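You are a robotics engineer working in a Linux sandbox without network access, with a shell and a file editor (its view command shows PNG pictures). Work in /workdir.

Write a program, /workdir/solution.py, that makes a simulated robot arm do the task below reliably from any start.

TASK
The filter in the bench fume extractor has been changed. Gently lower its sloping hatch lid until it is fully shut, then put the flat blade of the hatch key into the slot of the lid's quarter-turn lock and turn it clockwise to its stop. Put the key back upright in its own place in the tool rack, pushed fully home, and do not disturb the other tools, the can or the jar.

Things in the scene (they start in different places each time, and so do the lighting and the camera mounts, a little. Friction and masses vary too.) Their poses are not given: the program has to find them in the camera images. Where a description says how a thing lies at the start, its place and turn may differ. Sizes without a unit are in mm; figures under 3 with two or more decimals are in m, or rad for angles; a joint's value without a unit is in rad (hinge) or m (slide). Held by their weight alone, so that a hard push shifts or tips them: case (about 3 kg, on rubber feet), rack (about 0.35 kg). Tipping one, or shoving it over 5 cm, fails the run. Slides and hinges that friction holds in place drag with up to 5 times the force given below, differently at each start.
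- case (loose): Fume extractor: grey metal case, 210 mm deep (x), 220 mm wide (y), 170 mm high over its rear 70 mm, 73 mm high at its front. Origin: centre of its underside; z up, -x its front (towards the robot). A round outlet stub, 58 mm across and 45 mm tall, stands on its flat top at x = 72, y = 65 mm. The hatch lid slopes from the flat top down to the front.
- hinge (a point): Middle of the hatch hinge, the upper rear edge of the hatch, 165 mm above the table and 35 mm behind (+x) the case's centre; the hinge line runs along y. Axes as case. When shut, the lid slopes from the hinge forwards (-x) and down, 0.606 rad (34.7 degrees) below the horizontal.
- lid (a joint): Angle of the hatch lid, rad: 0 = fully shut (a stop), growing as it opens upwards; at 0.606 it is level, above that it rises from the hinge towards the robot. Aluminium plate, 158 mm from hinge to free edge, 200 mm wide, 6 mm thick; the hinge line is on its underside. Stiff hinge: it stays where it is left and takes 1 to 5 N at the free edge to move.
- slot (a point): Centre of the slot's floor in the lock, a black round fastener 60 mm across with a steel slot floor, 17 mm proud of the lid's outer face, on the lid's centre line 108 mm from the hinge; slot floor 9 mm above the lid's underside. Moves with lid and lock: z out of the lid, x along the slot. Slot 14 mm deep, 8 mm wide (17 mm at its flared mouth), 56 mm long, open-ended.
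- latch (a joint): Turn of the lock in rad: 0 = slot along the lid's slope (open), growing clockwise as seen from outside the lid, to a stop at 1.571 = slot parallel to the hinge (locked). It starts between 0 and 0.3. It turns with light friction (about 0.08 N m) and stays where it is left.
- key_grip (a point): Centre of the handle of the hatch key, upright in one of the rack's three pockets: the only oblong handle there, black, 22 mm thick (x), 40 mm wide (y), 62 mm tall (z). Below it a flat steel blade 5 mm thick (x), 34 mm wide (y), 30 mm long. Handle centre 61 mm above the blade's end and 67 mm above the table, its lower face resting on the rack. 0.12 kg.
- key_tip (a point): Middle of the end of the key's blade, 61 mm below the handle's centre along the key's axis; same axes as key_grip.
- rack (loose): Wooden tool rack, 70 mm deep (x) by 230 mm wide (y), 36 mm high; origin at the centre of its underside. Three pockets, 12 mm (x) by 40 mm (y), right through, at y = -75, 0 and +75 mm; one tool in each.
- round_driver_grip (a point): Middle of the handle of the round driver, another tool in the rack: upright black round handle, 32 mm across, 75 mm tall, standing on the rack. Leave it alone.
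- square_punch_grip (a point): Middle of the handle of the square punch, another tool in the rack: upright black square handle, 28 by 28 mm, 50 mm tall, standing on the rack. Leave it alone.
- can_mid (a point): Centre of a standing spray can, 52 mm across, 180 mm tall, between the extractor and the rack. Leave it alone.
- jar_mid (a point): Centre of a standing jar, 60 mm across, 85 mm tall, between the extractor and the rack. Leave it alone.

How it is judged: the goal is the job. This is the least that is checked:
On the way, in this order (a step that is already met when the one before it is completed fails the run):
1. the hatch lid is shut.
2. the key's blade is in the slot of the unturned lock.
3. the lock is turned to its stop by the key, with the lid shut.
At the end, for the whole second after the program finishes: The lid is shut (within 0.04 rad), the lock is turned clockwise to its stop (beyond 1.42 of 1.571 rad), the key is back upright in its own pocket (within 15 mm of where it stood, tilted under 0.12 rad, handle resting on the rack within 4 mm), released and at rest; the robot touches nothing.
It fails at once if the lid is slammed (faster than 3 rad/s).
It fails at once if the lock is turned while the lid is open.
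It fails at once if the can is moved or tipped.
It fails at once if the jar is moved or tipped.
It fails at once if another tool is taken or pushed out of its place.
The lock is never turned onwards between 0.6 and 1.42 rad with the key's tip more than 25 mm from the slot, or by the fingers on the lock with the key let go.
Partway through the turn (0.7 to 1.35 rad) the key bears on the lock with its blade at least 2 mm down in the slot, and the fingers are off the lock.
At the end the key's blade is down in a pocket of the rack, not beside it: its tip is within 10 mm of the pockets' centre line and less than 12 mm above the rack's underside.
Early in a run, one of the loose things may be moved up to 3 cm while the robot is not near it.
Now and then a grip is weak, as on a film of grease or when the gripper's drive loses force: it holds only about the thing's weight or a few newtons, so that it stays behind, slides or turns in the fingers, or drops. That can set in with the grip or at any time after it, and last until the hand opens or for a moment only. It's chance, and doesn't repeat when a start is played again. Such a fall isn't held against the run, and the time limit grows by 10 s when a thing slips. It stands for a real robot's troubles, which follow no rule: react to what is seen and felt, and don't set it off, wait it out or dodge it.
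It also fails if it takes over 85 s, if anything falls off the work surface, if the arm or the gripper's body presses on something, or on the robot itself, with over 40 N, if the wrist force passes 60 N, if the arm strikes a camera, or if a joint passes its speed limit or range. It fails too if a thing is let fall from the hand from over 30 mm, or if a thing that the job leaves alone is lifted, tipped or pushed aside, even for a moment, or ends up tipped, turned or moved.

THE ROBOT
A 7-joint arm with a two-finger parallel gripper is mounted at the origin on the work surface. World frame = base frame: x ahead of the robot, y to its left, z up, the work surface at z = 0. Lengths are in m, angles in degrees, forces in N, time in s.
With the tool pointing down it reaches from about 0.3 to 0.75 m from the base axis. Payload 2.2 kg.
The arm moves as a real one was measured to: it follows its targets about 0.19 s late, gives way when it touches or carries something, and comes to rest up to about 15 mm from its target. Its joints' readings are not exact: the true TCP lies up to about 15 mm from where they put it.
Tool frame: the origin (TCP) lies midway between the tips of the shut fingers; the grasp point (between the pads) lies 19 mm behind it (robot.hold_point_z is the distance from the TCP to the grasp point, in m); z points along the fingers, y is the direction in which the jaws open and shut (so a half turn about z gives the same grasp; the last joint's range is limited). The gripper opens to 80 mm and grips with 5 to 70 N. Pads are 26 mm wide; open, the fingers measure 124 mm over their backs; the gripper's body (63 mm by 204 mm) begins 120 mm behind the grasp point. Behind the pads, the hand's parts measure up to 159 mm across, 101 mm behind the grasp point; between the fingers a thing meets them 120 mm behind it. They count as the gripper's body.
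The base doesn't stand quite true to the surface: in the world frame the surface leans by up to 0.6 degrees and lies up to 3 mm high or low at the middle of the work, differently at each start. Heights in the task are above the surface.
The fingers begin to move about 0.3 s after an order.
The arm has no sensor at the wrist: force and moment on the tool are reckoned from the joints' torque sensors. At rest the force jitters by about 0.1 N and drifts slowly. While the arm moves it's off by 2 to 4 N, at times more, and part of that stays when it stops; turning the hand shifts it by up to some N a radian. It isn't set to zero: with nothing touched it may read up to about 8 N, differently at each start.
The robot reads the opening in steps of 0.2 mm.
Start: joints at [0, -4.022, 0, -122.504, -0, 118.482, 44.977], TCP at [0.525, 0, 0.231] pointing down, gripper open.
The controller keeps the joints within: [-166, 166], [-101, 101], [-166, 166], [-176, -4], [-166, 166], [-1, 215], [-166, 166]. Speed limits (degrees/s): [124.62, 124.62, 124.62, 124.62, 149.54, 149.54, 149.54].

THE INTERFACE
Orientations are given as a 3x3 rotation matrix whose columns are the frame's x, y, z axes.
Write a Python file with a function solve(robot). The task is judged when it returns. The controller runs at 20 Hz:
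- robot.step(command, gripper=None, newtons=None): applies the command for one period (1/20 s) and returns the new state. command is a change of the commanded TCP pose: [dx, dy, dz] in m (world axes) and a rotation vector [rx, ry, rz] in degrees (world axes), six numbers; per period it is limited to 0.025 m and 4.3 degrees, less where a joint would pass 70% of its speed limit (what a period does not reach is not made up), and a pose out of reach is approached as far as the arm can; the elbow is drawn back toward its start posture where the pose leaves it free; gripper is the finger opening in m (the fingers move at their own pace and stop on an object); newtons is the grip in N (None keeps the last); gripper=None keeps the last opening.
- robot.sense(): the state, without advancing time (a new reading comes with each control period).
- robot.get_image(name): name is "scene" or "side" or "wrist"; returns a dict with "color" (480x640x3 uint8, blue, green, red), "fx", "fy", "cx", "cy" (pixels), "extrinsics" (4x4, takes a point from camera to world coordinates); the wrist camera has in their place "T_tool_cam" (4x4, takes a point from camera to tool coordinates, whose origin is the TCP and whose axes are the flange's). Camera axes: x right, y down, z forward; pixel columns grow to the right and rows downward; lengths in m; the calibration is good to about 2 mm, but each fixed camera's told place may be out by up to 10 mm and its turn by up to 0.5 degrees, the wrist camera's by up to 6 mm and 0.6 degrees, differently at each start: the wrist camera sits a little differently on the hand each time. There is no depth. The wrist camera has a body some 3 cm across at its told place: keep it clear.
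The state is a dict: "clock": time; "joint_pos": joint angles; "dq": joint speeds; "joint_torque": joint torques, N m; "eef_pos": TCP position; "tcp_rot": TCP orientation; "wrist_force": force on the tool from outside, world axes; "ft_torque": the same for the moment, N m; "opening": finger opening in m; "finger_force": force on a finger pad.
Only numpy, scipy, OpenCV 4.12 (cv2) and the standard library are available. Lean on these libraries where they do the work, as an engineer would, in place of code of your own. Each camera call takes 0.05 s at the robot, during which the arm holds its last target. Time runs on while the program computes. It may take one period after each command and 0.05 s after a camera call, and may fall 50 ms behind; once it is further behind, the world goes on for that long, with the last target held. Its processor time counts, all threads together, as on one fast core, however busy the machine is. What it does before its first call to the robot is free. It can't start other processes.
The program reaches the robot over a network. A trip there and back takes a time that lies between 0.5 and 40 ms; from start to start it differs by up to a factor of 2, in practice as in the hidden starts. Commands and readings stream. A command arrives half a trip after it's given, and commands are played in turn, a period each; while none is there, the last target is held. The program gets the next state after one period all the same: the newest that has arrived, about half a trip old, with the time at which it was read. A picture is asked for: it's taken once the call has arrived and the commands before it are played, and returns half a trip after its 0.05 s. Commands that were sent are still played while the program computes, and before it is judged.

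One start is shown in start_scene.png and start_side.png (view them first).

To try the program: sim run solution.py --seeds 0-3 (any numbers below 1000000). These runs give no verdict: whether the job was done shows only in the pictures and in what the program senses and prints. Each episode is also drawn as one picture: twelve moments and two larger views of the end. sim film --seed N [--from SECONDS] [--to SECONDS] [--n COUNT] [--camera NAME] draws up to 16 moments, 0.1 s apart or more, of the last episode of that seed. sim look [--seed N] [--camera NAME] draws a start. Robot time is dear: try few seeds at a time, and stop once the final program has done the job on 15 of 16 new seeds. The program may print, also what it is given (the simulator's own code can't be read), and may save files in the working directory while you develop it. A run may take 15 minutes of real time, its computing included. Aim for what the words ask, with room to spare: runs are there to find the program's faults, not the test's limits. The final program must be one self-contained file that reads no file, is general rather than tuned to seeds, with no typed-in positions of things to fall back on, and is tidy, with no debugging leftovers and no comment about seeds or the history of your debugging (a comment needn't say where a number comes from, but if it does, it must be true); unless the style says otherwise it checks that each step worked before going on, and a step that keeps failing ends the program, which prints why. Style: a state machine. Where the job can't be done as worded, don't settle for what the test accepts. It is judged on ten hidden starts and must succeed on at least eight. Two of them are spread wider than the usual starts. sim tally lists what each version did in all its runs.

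View /workdir/start_scene.png

View /workdir/start_side.png

```bash
cd /workdir; ls -la; sim --help; sim run --help; sim look --help; sim film --help; nproc; python3 -c "import cv2, scipy, numpy; print(cv2.__version__, scipy.__version__, numpy.__version__)"
```

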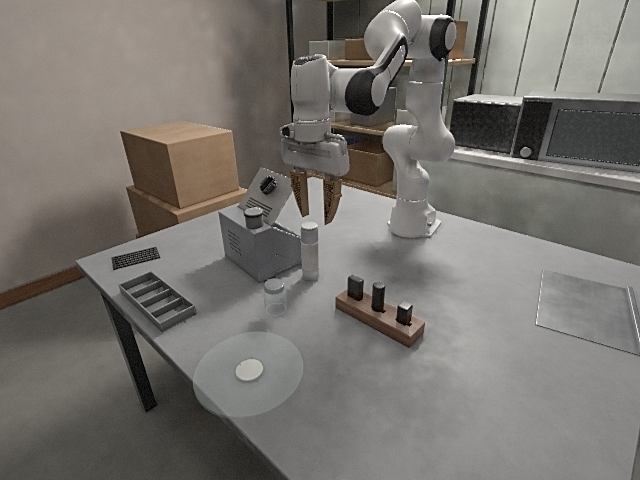

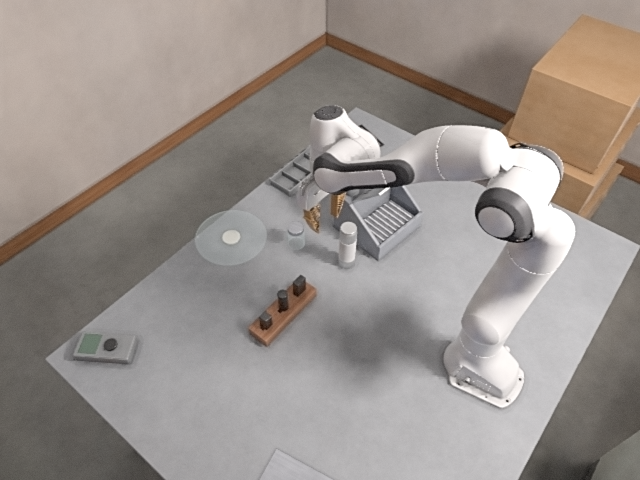

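```text
total 788
drwxr-xr-x  3 agent agent   4096 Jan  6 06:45 .
drwxr-xr-x 23 root  root    4096 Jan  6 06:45 ..
drwxr-xr-x  2 agent agent   4096 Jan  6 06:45 pics
-rw-r--r--  1 agent agent 413168 Jan  1  1970 start_scene.png
-rw-r--r--  1 agent agent 379936 Jan  1  1970 start_side.png
usage: sim [-h] {run,look,film,tally} ...

positional arguments:
  {run,look,film,tally}

options:
  -h, --help            show this help message and exit
usage: sim run [-h] [--seeds SEEDS] [--film] program

positional arguments:
  program

options:
  -h, --help     show this help message and exit
  --seeds SEEDS
  --film
usage: sim look [-h] [--seed SEED] [--camera CAMERA]

options:
  -h, --help       show this help message and exit
  --seed SEED
  --camera CAMERA
usage: sim film [-h] [--seed SEED] [--from START] [--to STOP] [--n N]
                [--camera CAMERA]

options:
  -h, --help       show this help message and exit
  --seed SEED
  --from START
  --to STOP
  --n N
  --camera CAMERA
4
4.12.0 1.16.1 2.3.5
```

```bash
cd /workdir; for s in 0 1 2 3; do sim look --seed $s; done; sim look --seed 0 --camera wrist; ls pics; sim tally
```

```text
picture: /workdir/pics/look_1.png
picture: /workdir/pics/look_2.png
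picture: /workdir/pics/look_3.png
picture: /workdir/pics/look_4.png
picture: /workdir/pics/look_5.png
look_1.png
look_2.png
look_3.png
look_4.png
look_5.png
no runs yet
```

```bash
cd /workdir; python3 -c "
import cv2,numpy as np
a=[cv2.imread(f'pics/look_{i}.png') for i in range(1,6)]
print([x.shape for x in a])
cv2.imwrite('m.png',np.vstack([np.hstack(a[:2]),np.hstack(a[2:4])]))"
```

View /workdir/m.png

View /workdir/pics/look_5.png

```text
[(480, 640, 3), (480, 640, 3), (480, 640, 3), (480, 640, 3), (480, 640, 3)]
```

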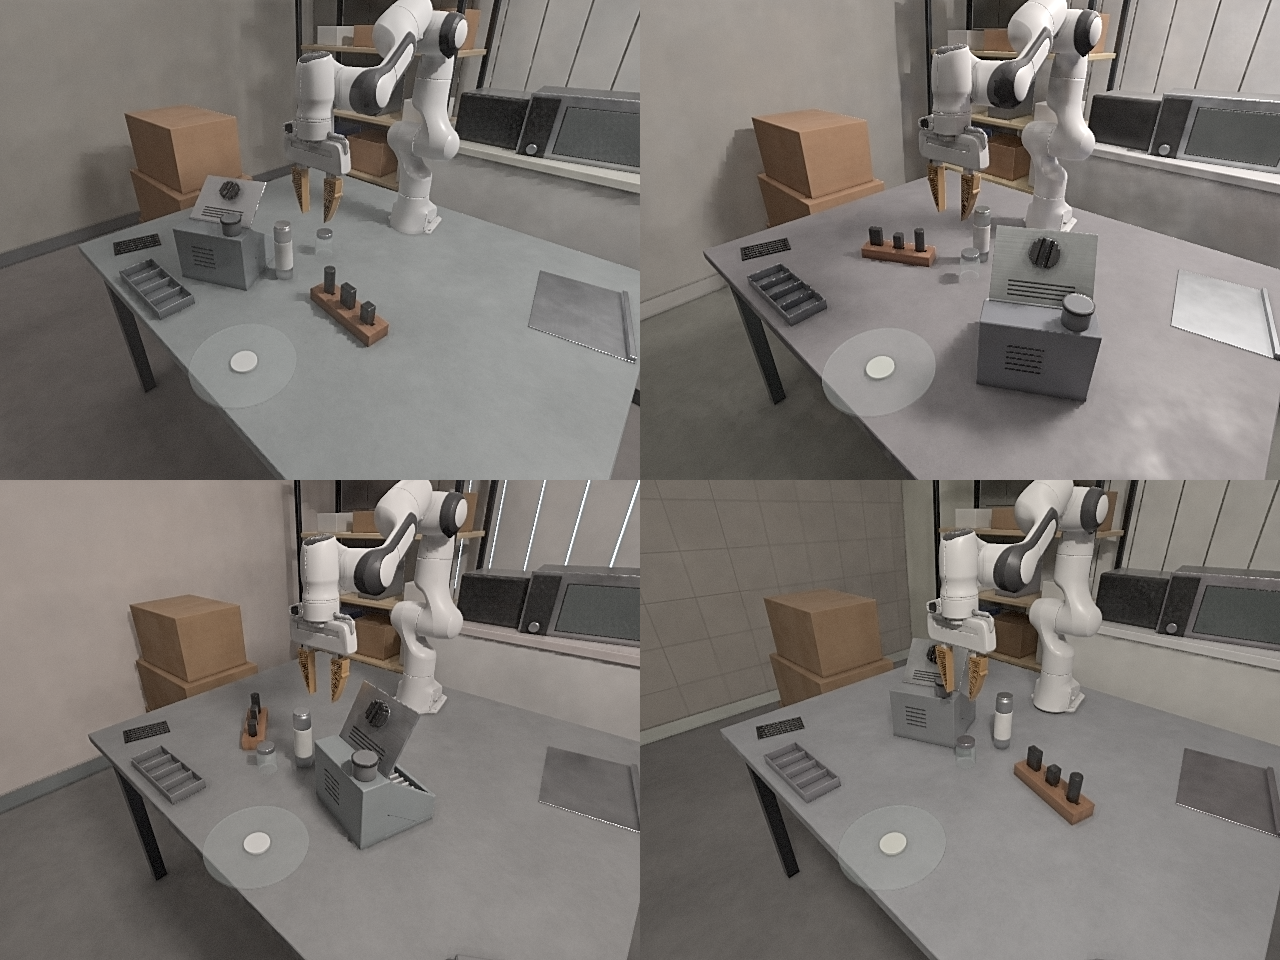

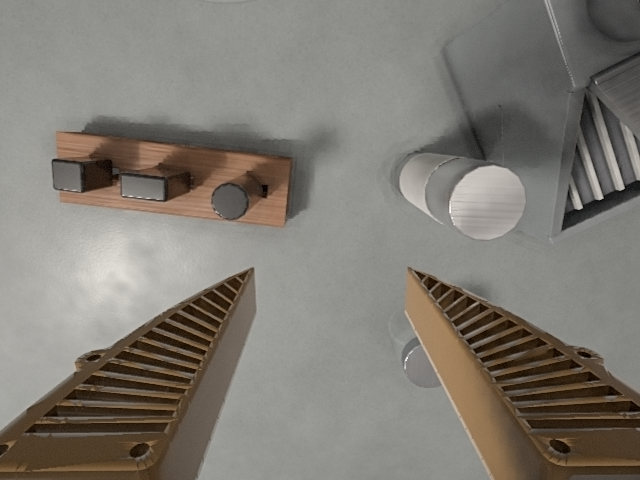

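```bash
cd /workdir; for s in $(seq 4 15); do sim look --seed $s --camera side; done >/dev/null; for s in $(seq 4 15); do sim look --seed $s; done > /dev/null; python3 -c "
import cv2,numpy as np
a=[cv2.imread(f'pics/look_{i}.png')[80:420,130:560] for i in range(6,18)]
cv2.imwrite('m.png',np.vstack([np.hstack(a[i:i+4]) for i in (0,4,8)]))
a=[cv2.imread(f'pics/look_{i}.png')[100:440,100:530] for i in range(18,30)]
cv2.imwrite('m2.png',np.vstack([np.hstack(a[i:i+4]) for i in (0,4,8)]))"
```

View /workdir/m.png

View /workdir/m2.png

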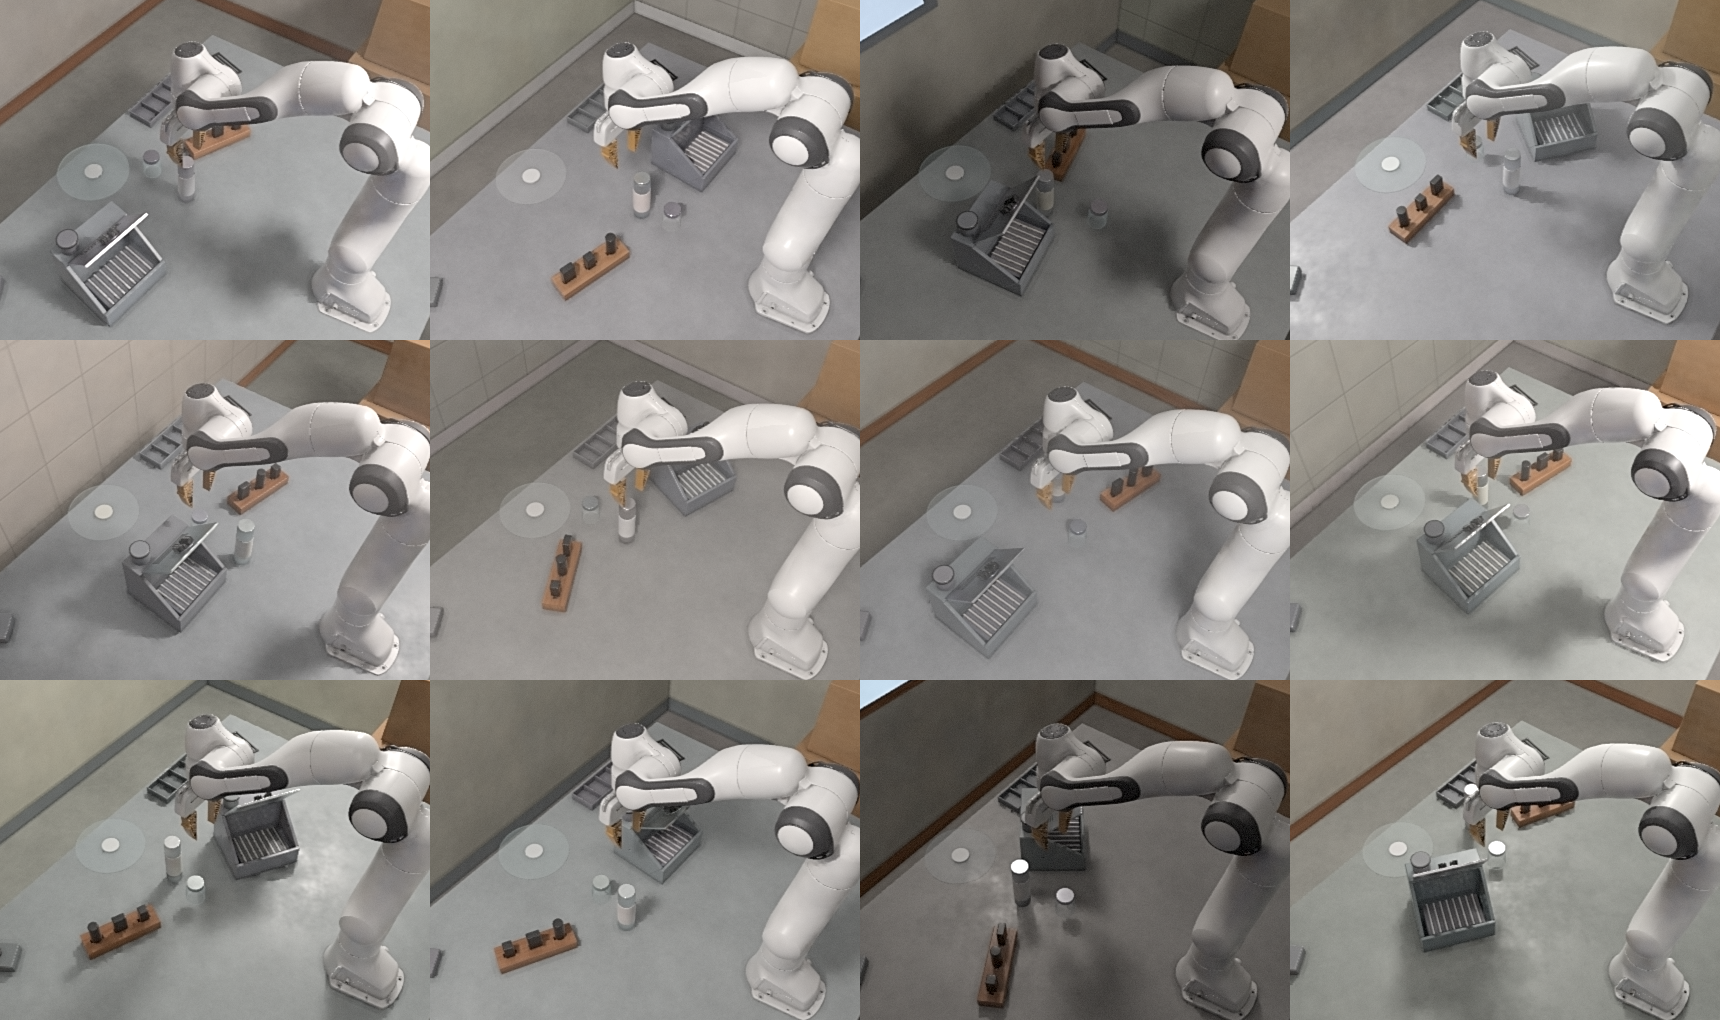

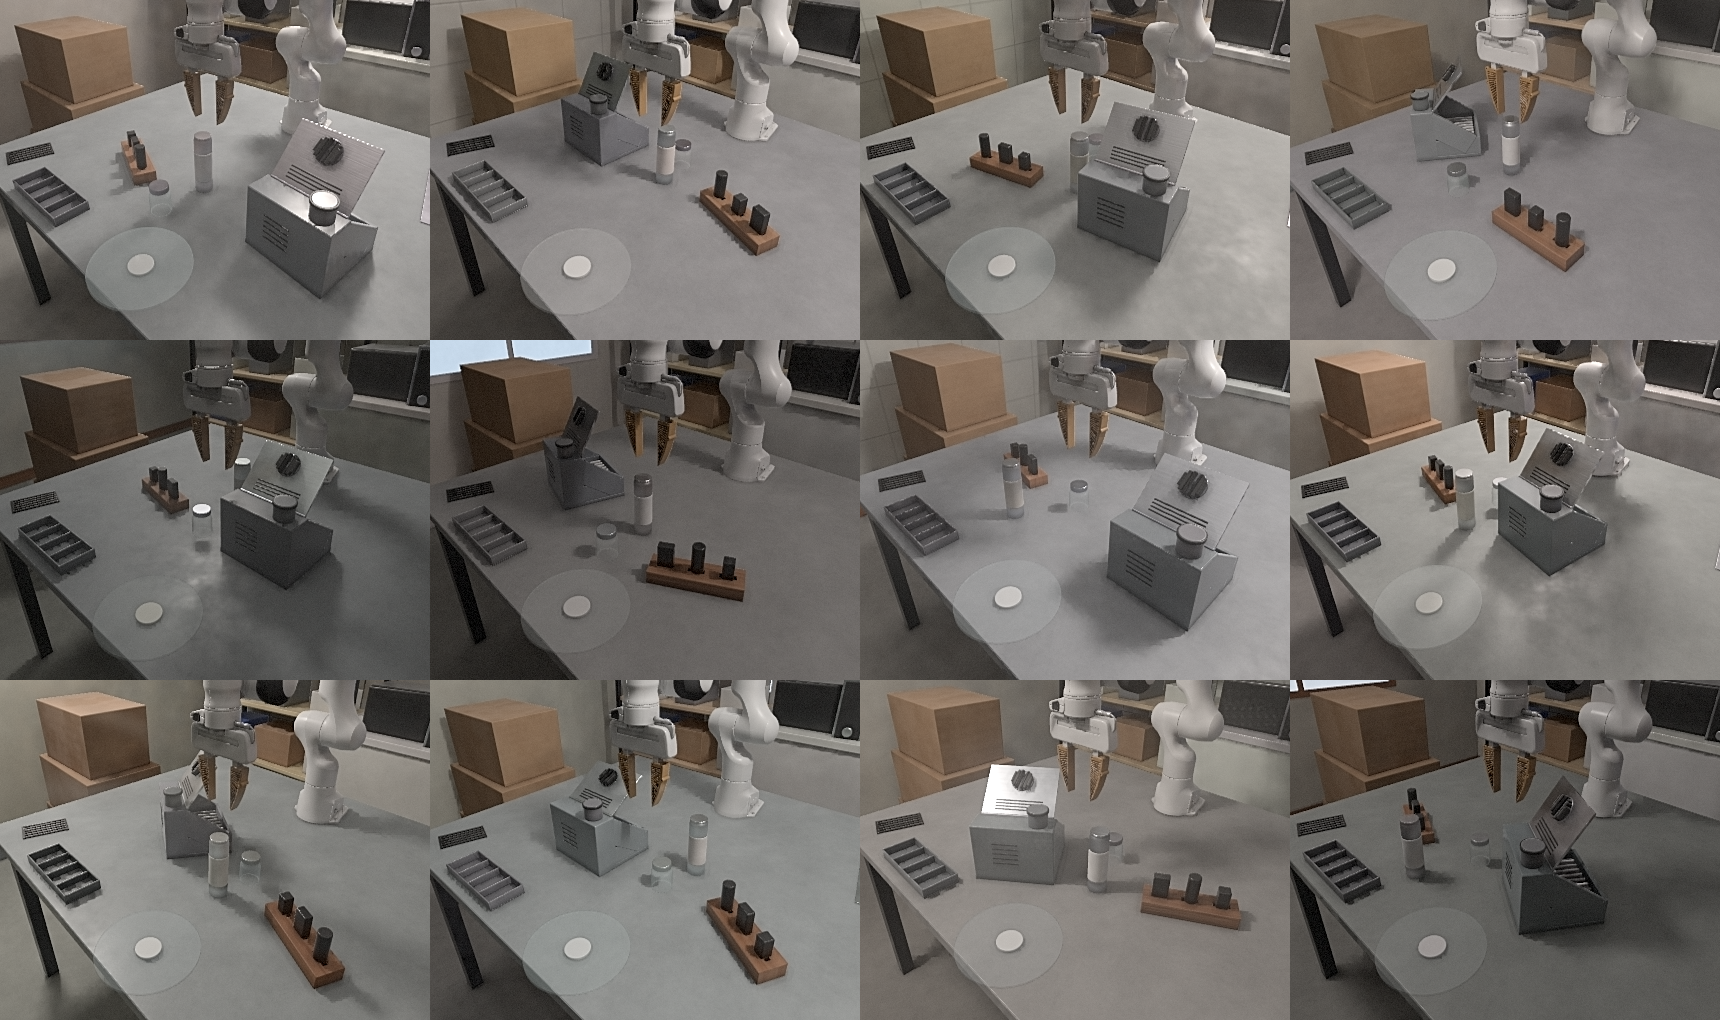

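```bash
mkdir -p /workdir/dev/data; cd /workdir; cat > dev/survey.py <<'E'
import numpy as np, pickle, os, time
from scipy.spatial.transform import Rotation as Rot
def solve(robot):
    s=robot.sense(); log=[]; shots=[]
    cp=np.array(s['eef_pos']); cR=np.array(s['tcp_rot']); R0=cR.copy()
    print(s, robot.hold_point_z, [a for a in dir(robot) if a[0]!='_'])
    def shot(*names):
        for n in names:
            im=robot.get_image(n); shots.append((n,im,robot.sense()))
    def move(p,R,T,wait=10,g=None):
        nonlocal cp,cR
        p0=cp.copy(); Ra=cR.copy(); rv=Rot.from_matrix(R@Ra.T).as_rotvec(); n=int(T*20)
        for i in range(1,n+wait+1):
            u=min(i/n,1); u=u*u*(3-2*u)
            pn=p0+(np.array(p)-p0)*u; Rn=Rot.from_rotvec(rv*u).as_matrix()@Ra
            s=robot.step(np.r_[pn-cp,Rot.from_matrix(Rn@cR.T).as_rotvec(degrees=True)],gripper=g)
            cp,cR=pn,Rn; log.append((cp.copy(),cR.copy(),s))
    shot('wrist','scene','side')
    move([.45,0,.42],R0,1.0); shot('wrist','scene','side')
    move([.50,.22,.42],R0,1.1); shot('wrist','scene','side')
    move([.50,-.22,.42],R0,1.8,g=0); shot('wrist','scene','side')
    k=len(os.listdir('/workdir/dev/data'))
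    pickle.dump((log,shots),open(f'/workdir/dev/data/sv_{time.time():.2f}.pkl','wb'))
E
sim run dev/survey.py --seeds 0-1; ls dev/data
```

```text
seed 0: ran (7.37 s)
  peaks (forces smoothed over 0.04 s; joint_speed as a share of its limit): {'wrist_N': 1.57, 'joint_speed': 0.28}
  printed:
    {'clock': 0.0, 'joint_pos': array([-5.20600252e-04, -4.04756027e+00,  1.01674335e-03, -1.22439460e+02,
           -1.06175345e-04,  1.18487401e+02,  4.49781656e+01]), 'dq': array([-0.08205939, -0.03410363, -0.07262642, -0.02305747,  0.0269975 ,
            0.13516615,  0.01747146]), 'joint_torque': array([ -1.0882084 , -29.00187673,  -1.1652126 ,  23.18799461,
             0.28234733,   2.12861344,  -0.10547764]), 'eef_pos': array([5.25549550e-01, 3.97009619e-06, 2.31866781e-01]), 'tcp_rot': array([[ 9.99998611e-01, -7.58514901e-06,  1.66680474e-03],
           [-7.58038092e-06, -1.00000000e+00, -2.86693601e-06],
           [ 1.66680477e-03,  2.85429701e-06, -9.99998611e-01]]), 'wrist_force': array([ 1.85205507,  1.89603177, -3.06972963]), 'ft_torque': array([ 0.16862508, -0.27518247, -0.06906485]), 'finger_force': 0.0, 'opening': 0.0804} 0.0189 ['Unreachable', 'get_image', 'hold_point_z', 'sense', 'step']
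seed 1: ran (7.34 s)
  peaks (forces smoothed over 0.04 s; joint_speed as a share of its limit): {'wrist_N': 1.57, 'joint_speed': 0.28}
  printed:
    {'clock': 0.0, 'joint_pos': array([ 1.12949314e-04, -4.04671018e+00,  1.20560731e-04, -1.22440185e+02,
            7.25906924e-05,  1.18489158e+02,  4.49769235e+01]), 'dq': array([-0.06461691,  0.00179565,  0.07899505,  0.05243374,  0.04771751,
            0.01955302,  0.02410386]), 'joint_torque': array([  1.81651765, -27.73544796,   1.76500093,  22.98957369,
             0.66570904,   2.51109336,  -0.28124256]), 'eef_pos': array([5.25552278e-01, 2.41869675e-06, 2.31855805e-01]), 'tcp_rot': array([[ 9.99998606e-01,  8.06470887e-06,  1.66997337e-03],
           [ 8.06309717e-06, -1.00000000e+00,  9.71834681e-07],
           [ 1.66997338e-03, -9.58368168e-07, -9.99998606e-01]]), 'wrist_force': array([-0.17726551, -2.99367935, -0.82357446]), 'ft_torque': array([-0.05651163,  0.06439875, -0.24024786]), 'finger_force': 0.0, 'opening': 0.0804} 0.0189 ['Unreachable', 'get_image', 'hold_point_z', 'sense', 'step']
seed 0 drawn, picture: /workdir/pics/film_2_0.png
seed 1 drawn, picture: /workdir/pics/film_2_1.png
2 run
sv_1799218063.91.pkl
sv_1799218064.20.pkl
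```

```bash
cd /workdir; cat > dev/v1.py <<'E'
import pickle,glob,numpy as np,cv2
from scipy.spatial.transform import Rotation as Rot
np.set_printoptions(precision=4,suppress=True,linewidth=160)
fs=sorted(glob.glob('dev/data/sv_*'));rows=[]
for f in fs:
    log,shots=pickle.load(open(f,'rb'))
    for n,im,s in shots[:3]: print(n,{k:v for k,v in im.items() if k!='color'})
    rows.append(np.hstack([im['color'] for n,im,s in shots if n=='wrist'][1:]))
cv2.imwrite('m.png',np.vstack(rows))
for cp,cR,s in log[::2]:
    print(round(s['clock'],2),cp,(s['eef_pos']-cp)*1000,Rot.from_matrix(s['tcp_rot']@cR.T).as_rotvec(degrees=True).round(2),s['wrist_force'].round(1),s['opening'])
E
python3 dev/v1.py
```

View /workdir/m.png

```text
wrist {'fx': 368.9665378662433, 'fy': 368.9665378662433, 'cx': 320.1286797029077, 'cy': 235.28836320715095, 'T_tool_cam': array([[ 0.0002, -0.9687, -0.2484,  0.072 ],
       [ 1.    , -0.    ,  0.0009, -0.0049],
       [-0.0009, -0.2484,  0.9687, -0.187 ],
       [ 0.    ,  0.    ,  0.    ,  1.    ]])}
scene {'fx': 367.87400976824944, 'fy': 367.87400976824944, 'cx': 315.6013535957956, 'cy': 238.71934008502865, 'extrinsics': array([[-0.6971,  0.3513, -0.625 ,  1.1542],
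       [ 0.7168,  0.3607, -0.5968,  0.6157],
       [ 0.0158, -0.864 , -0.5032,  0.6781],
       [ 0.    ,  0.    ,  0.    ,  1.    ]])}
side {'fx': 516.0272261223112, 'fy': 516.0272261223112, 'cx': 324.2590866595065, 'cy': 243.59280257533746, 'extrinsics': array([[-0.7867, -0.4834,  0.384 , -0.0603],
       [-0.6173,  0.6059, -0.5018,  0.768 ],
       [ 0.0099, -0.6318, -0.7751,  1.3542],
       [ 0.    ,  0.    ,  0.    ,  1.    ]])}
wrist {'fx': 368.9665378662433, 'fy': 368.9665378662433, 'cx': 320.1286797029077, 'cy': 235.28836320715095, 'T_tool_cam': array([[ 0.0002, -0.9687, -0.2484,  0.072 ],
       [ 1.    , -0.    ,  0.0009, -0.0048],
       [-0.0009, -0.2484,  0.9687, -0.187 ],
       [ 0.    ,  0.    ,  0.    ,  1.    ]])}
scene {'fx': 367.87400976824944, 'fy': 367.87400976824944, 'cx': 315.6013535957956, 'cy': 238.71934008502865, 'extrinsics': array([[-0.6789,  0.3443, -0.6485,  1.1637],
       [ 0.7341,  0.3343, -0.5911,  0.5996],
       [ 0.0133, -0.8773, -0.4797,  0.6242],
       [ 0.    ,  0.    ,  0.    ,  1.    ]])}
side {'fx': 516.0272261223112, 'fy': 516.0272261223112, 'cx': 324.2590866595065, 'cy': 243.59280257533746, 'extrinsics': array([[-0.8087, -0.4539,  0.374 , -0.0495],
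       [-0.5881,  0.6294, -0.5079,  0.7902],
       [-0.0049, -0.6307, -0.776 ,  1.3663],
       [ 0.    ,  0.    ,  0.    ,  1.    ]])}
0.21 [0.525  0.     0.2332] [ 0.5484 -0.0031 -1.3587] [-0. -0.  0.] [-0.2 -3.1 -0.9] 0.0804
0.31 [0.521  0.     0.2433] [  4.6151  -0.0062 -11.4045] [-0. -0. -0.] [-0.4 -2.9 -0.9] 0.0804
0.41 [0.5137 0.     0.2613] [ 12.6985  -0.0087 -28.0673] [-0.   -0.15 -0.  ] [-0.6 -1.7 -1.3] 0.0804
0.51 [0.5043 0.     0.2849] [ 21.0153   0.0057 -45.0311] [-0.   -0.11  0.  ] [ 0.3 -2.9 -1.9] 0.0804
0.61 [0.4934 0.     0.3119] [ 26.5518  -0.0089 -56.4811] [-0.    0.18 -0.  ] [ 2.8 -2.6 -2.1] 0.0804
0.71 [0.4821 0.     0.34  ] [ 29.5499   0.0015 -60.3508] [ 0.    0.34 -0.  ] [-0.4 -1.9 -2.7] 0.0804
0.81 [0.4713 0.     0.367 ] [ 29.7247  -0.0147 -57.6061] [-0.    0.29 -0.  ] [ 0.3 -1.8 -1.3] 0.0804
0.91 [0.4618 0.     0.3906] [ 27.083    0.0016 -50.0812] [-0.    0.08  0.  ] [ 1.  -1.1 -0.4] 0.0804
1.01 [0.4546 0.     0.4086] [ 22.197    0.0121 -39.0305] [-0.   -0.21  0.  ] [-0.6 -3.5 -1. ] 0.0804
1.11 [0.4505 0.     0.4186] [ 15.7762  -0.0007 -24.8615] [ 0.   -0.52 -0.  ] [-0.1 -1.6 -0.8] 0.0804
1.21 [0.45 0.   0.42] [ 9.0139 -0.0033 -8.8172] [ 0.   -0.83 -0.  ] [-0.5 -2.5  0.8] 0.0804
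1.31 [0.45 0.   0.42] [5.8208 0.004  0.1165] [-0.   -1.11  0.  ] [-0.5 -1.   1.2] 0.0804
1.41 [0.45 0.   0.42] [ 5.4277 -0.0027  1.6526] [-0.   -1.16  0.  ] [-0.  -3.3 -0.2] 0.0804
1.51 [0.45 0.   0.42] [ 5.4276 -0.0064  1.1802] [ 0.   -1.09 -0.  ] [ 0.  -2.9 -0.1] 0.0804
1.61 [0.45 0.   0.42] [5.5141 0.0044 0.7196] [-0.   -1.03  0.  ] [ 0.9 -2.2 -0.7] 0.0804
1.88 [0.4503 0.0013 0.42  ] [ 5.2702 -1.3209  0.4077] [-0.   -0.99 -0.  ] [ 0.4 -2.5 -0.5] 0.0804
1.98 [0.4525 0.0112 0.42  ] [  3.0361 -11.1301   0.3897] [-0.   -0.99  0.  ] [ 0.4 -2.7 -0.4] 0.0804
2.08 [0.4566 0.0289 0.42  ] [ -0.953  -27.2437   0.1242] [-0.06 -0.96  0.19] [ 0.2 -4.3 -1.6] 0.0804
2.17 [0.462  0.0526 0.42  ] [ -5.8311 -43.4091  -0.6391] [-0.29 -0.86  0.44] [-0.3 -4.  -2.2] 0.0804
2.27 [0.4683 0.0803 0.42  ] [ -9.919  -54.5986  -1.0925] [-0.57 -0.81  0.59] [-0.5 -4.  -0.3] 0.0804
2.38 [0.475 0.11  0.42 ] [-12.8398 -59.7042  -1.1394] [-0.75 -0.81  0.73] [ 0.3 -1.8 -0.4] 0.0804
2.48 [0.4817 0.1397 0.42  ] [-14.7084 -60.4117  -1.0972] [-0.88 -0.86  0.87] [ 0.4 -1.6 -1.4] 0.0804
2.58 [0.488  0.1674 0.42  ] [-15.4273 -57.8976  -1.1695] [-0.98 -0.94  0.96] [-0.6 -1.1 -1.1] 0.0804
2.67 [0.4934 0.1911 0.42  ] [-14.7935 -51.9144  -1.3707] [-0.93 -1.03  1.02] [ 0.8 -1.4 -1.4] 0.0804
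2.77 [0.4975 0.2088 0.42  ] [-12.7164 -41.8904  -1.752 ] [-0.67 -1.1   1.03] [-0.8 -1.5 -0.8] 0.0804
2.88 [0.4997 0.2187 0.42  ] [ -9.0397 -27.7784  -2.2434] [-0.26 -1.14  1.02] [ 0.6 -1.  -0.9] 0.0804
2.98 [0.5  0.22 0.42] [ -4.0776 -11.2302  -2.958 ] [ 0.16 -1.12  0.99] [ 0.7 -1.1 -0.8] 0.0804
3.08 [0.5  0.22 0.42] [-0.4361 -1.646  -3.7429] [ 0.42 -0.95  0.96] [-0.5 -1.4 -0.5] 0.0804
3.17 [0.5  0.22 0.42] [ 1.7643  1.252  -3.9938] [ 0.52 -0.8   0.9 ] [ 0.8 -2.  -0.7] 0.0804
3.27 [0.5  0.22 0.42] [ 2.9627  0.9566 -3.4477] [ 0.56 -0.74  0.81] [ 0.5 -2.3 -1. ] 0.0804
3.38 [0.5  0.22 0.42] [ 3.4265  0.0294 -2.5705] [ 0.58 -0.75  0.71] [-0.5 -1.5 -0.8] 0.0804
3.63 [0.5   0.219 0.42 ] [ 3.4142  1.0593 -1.6669] [ 0.62 -0.77  0.72] [ 1.  -1.3 -1.8] 0.0804
3.73 [0.5    0.2113 0.42  ] [ 3.3614  8.7459 -1.6638] [ 0.62 -0.76  0.72] [ 0.6 -0.8 -2.1] 0.0804
3.83 [0.5    0.1969 0.42  ] [ 3.907  21.1922 -1.7413] [ 0.61 -0.71  0.51] [-0.6 -0.5 -2.3] 0.0804
3.93 [0.5    0.1766 0.42  ] [ 5.9081 34.9215 -1.8372] [ 0.59 -0.59 -0.07] [ 1.4 -0.2 -0.6] 0.07824
4.03 [0.5    0.1512 0.42  ] [ 9.2195 47.4362 -1.3831] [ 0.55 -0.47 -0.38] [-0.   1.3 -1.5] 0.0696
4.13 [0.5    0.1219 0.42  ] [12.5062 57.1334 -0.7931] [ 0.51 -0.4  -0.53] [ 0.6 -1.3 -0.8] 0.05976
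4.23 [0.5    0.0893 0.42  ] [14.7948 63.3749 -0.2152] [ 0.49 -0.36 -0.64] [ 0.8 -1.1 -1.5] 0.04992
4.33 [0.5    0.0545 0.42  ] [15.8603 66.4614  0.4876] [ 0.45 -0.32 -0.76] [-0.  -1.7 -1.1] 0.03984
4.43 [0.5    0.0183 0.42  ] [15.8038 67.2798  1.2159] [ 0.4  -0.31 -0.87] [ 0.8 -1.1 -2. ] 0.02976
4.53 [ 0.5    -0.0183  0.42  ] [14.7945 66.7029  1.7291] [ 0.35 -0.31 -0.96] [-0.1 -1.7 -0.7] 0.01992
4.63 [ 0.5    -0.0545  0.42  ] [13.149  65.0519  1.9049] [ 0.32 -0.3  -1.02] [ 0.2 -1.8 -0.6] 0.00984
4.73 [ 0.5    -0.0893  0.42  ] [11.2266 62.3817  1.8331] [ 0.31 -0.3  -1.05] [ 1.  -1.7 -0.5] 0.00168
4.83 [ 0.5    -0.1219  0.42  ] [ 8.0972 58.7634  1.4282] [ 0.34 -0.28 -1.06] [ 0.8 -2.3  0. ] 0.00048
4.93 [ 0.5    -0.1513  0.42  ] [ 2.9938 54.5278  0.6146] [ 0.45 -0.24 -1.03] [ 0.1 -2.1 -1.1] 0.00048
5.03 [ 0.5    -0.1766  0.42  ] [-1.8227 49.2376 -0.3104] [ 0.58 -0.22 -1.  ] [-0.4 -2.4  0.5] 0.00048
5.13 [ 0.5    -0.1969  0.42  ] [-4.5511 41.8699 -0.6084] [ 0.53 -0.29 -0.95] [ 0.5 -2.6 -0.8] 0.00048
5.23 [ 0.5    -0.2113  0.42  ] [-5.4829 32.1999 -0.7558] [ 0.32 -0.35 -0.9 ] [-0.3 -0.8 -0.7] 0.00048
5.33 [ 0.5   -0.219  0.42 ] [-5.1976 20.3752 -1.0852] [ 0.03 -0.35 -0.83] [-0.4 -2.8 -0.9] 0.00048
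5.43 [ 0.5  -0.22  0.42] [-4.1036  7.6649 -1.6022] [-0.25 -0.32 -0.78] [-1.  -4.  -1.1] 0.00048
5.53 [ 0.5  -0.22  0.42] [-2.6165  0.266  -2.1218] [-0.46 -0.27 -0.74] [ 1.2 -1.4 -1. ] 0.00048
5.63 [ 0.5  -0.22  0.42] [-1.1217 -2.0228 -2.3556] [-0.57 -0.25 -0.69] [-1.3 -2.6 -0.5] 0.00048
5.73 [ 0.5  -0.22  0.42] [ 0.14   -1.5558 -2.1151] [-0.64 -0.28 -0.59] [-0.5 -1.7  0.3] 0.00048
5.83 [ 0.5  -0.22  0.42] [ 0.8672 -0.6582 -1.652 ] [-0.68 -0.32 -0.48] [ 0.  -2.4 -0.8] 0.00048
```

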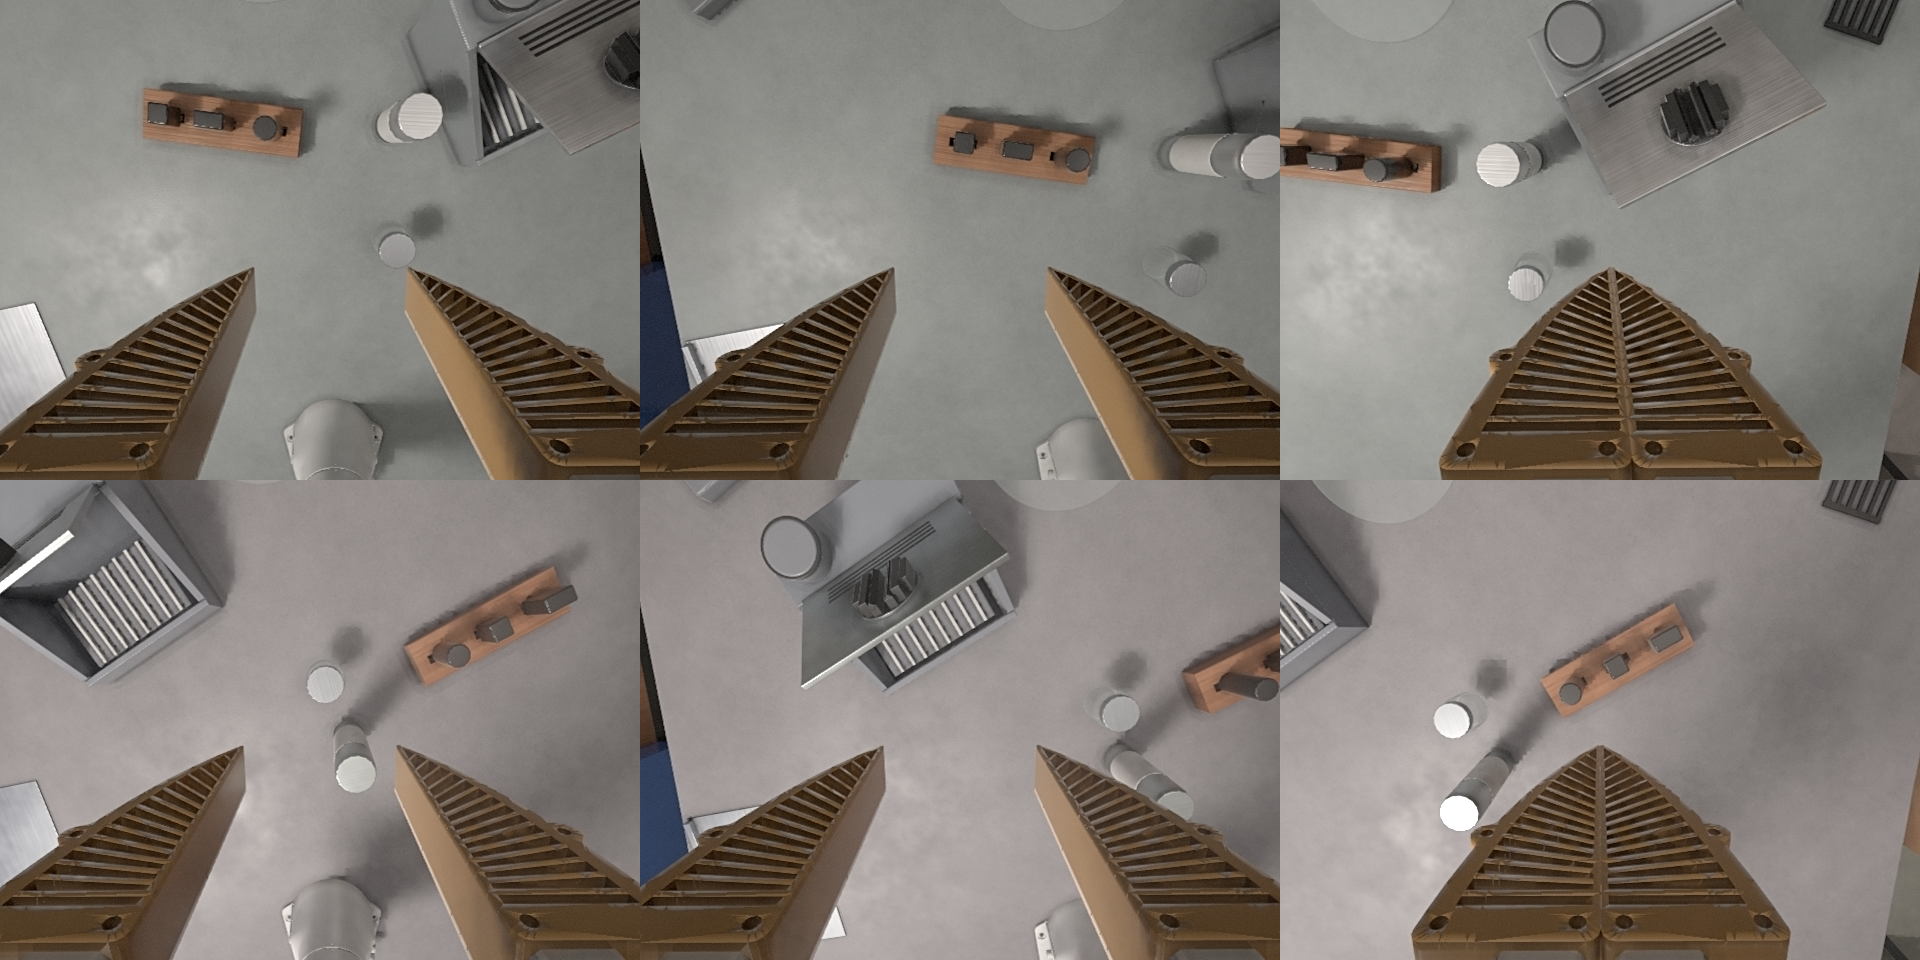

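```bash
cd /workdir; python3 - <<'E'
s=open('dev/survey.py').read()
s=s.replace("    print(s, robot.hold_point_z, [a for a in dir(robot) if a[0]!='_'])\n","")
a=s.index("    move([.45,0"); b=s.index("    k=len")
s=s[:a]+'''    move([.48,0,.44],R0,1.0,wait=6); shot('wrist','scene','side')
    c=shots[-3][1]['color'][:260].astype(int); m=(c[...,2]>1.3*c[...,1])&(c[...,2]>40)
    sg=1 if np.nonzero(m)[1].mean()>320 else -1
    move([.52,.24*sg,.44],R0,1.1,g=0,wait=10); shot('wrist','scene','side')
'''+s[b:]
open('dev/survey.py','w').write(s)
E
mkdir dev/old; mv dev/data/* dev/old; for s in 0 1 2 3 4 6 7 9 12 14 15 16; do sim run dev/survey.py --seeds $s | head -1; mv dev/data/sv_* dev/data/s_$s.pkl; done
python3 - <<'E'
import pickle,glob,numpy as np,cv2
r=[]
for s in [0,1,2,3,4,6,7,9,12,14,15,16]:
    log,shots=pickle.load(open(f'/workdir/dev/data/s_{s}.pkl','rb'))
    r.append([im['color'] for n,im,s in shots if n=='wrist'][2][:360])
cv2.imwrite('/workdir/m.png',np.vstack([np.hstack(r[i:i+3]) for i in (0,3,6,9)]))
E
```

View /workdir/m.png

```text
seed 0: ran (4.71 s)
seed 1: ran (4.68 s)
seed 2: ran (4.71 s)
seed 3: ran (4.72 s)
seed 4: ran (4.68 s)
seed 6: ran (4.68 s)
seed 7: ran (4.68 s)
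seed 9: ran (4.7 s)
seed 12: ran (4.7 s)
seed 14: ran (4.71 s)
seed 15: ran (4.68 s)
seed 16: ran (4.68 s)
```

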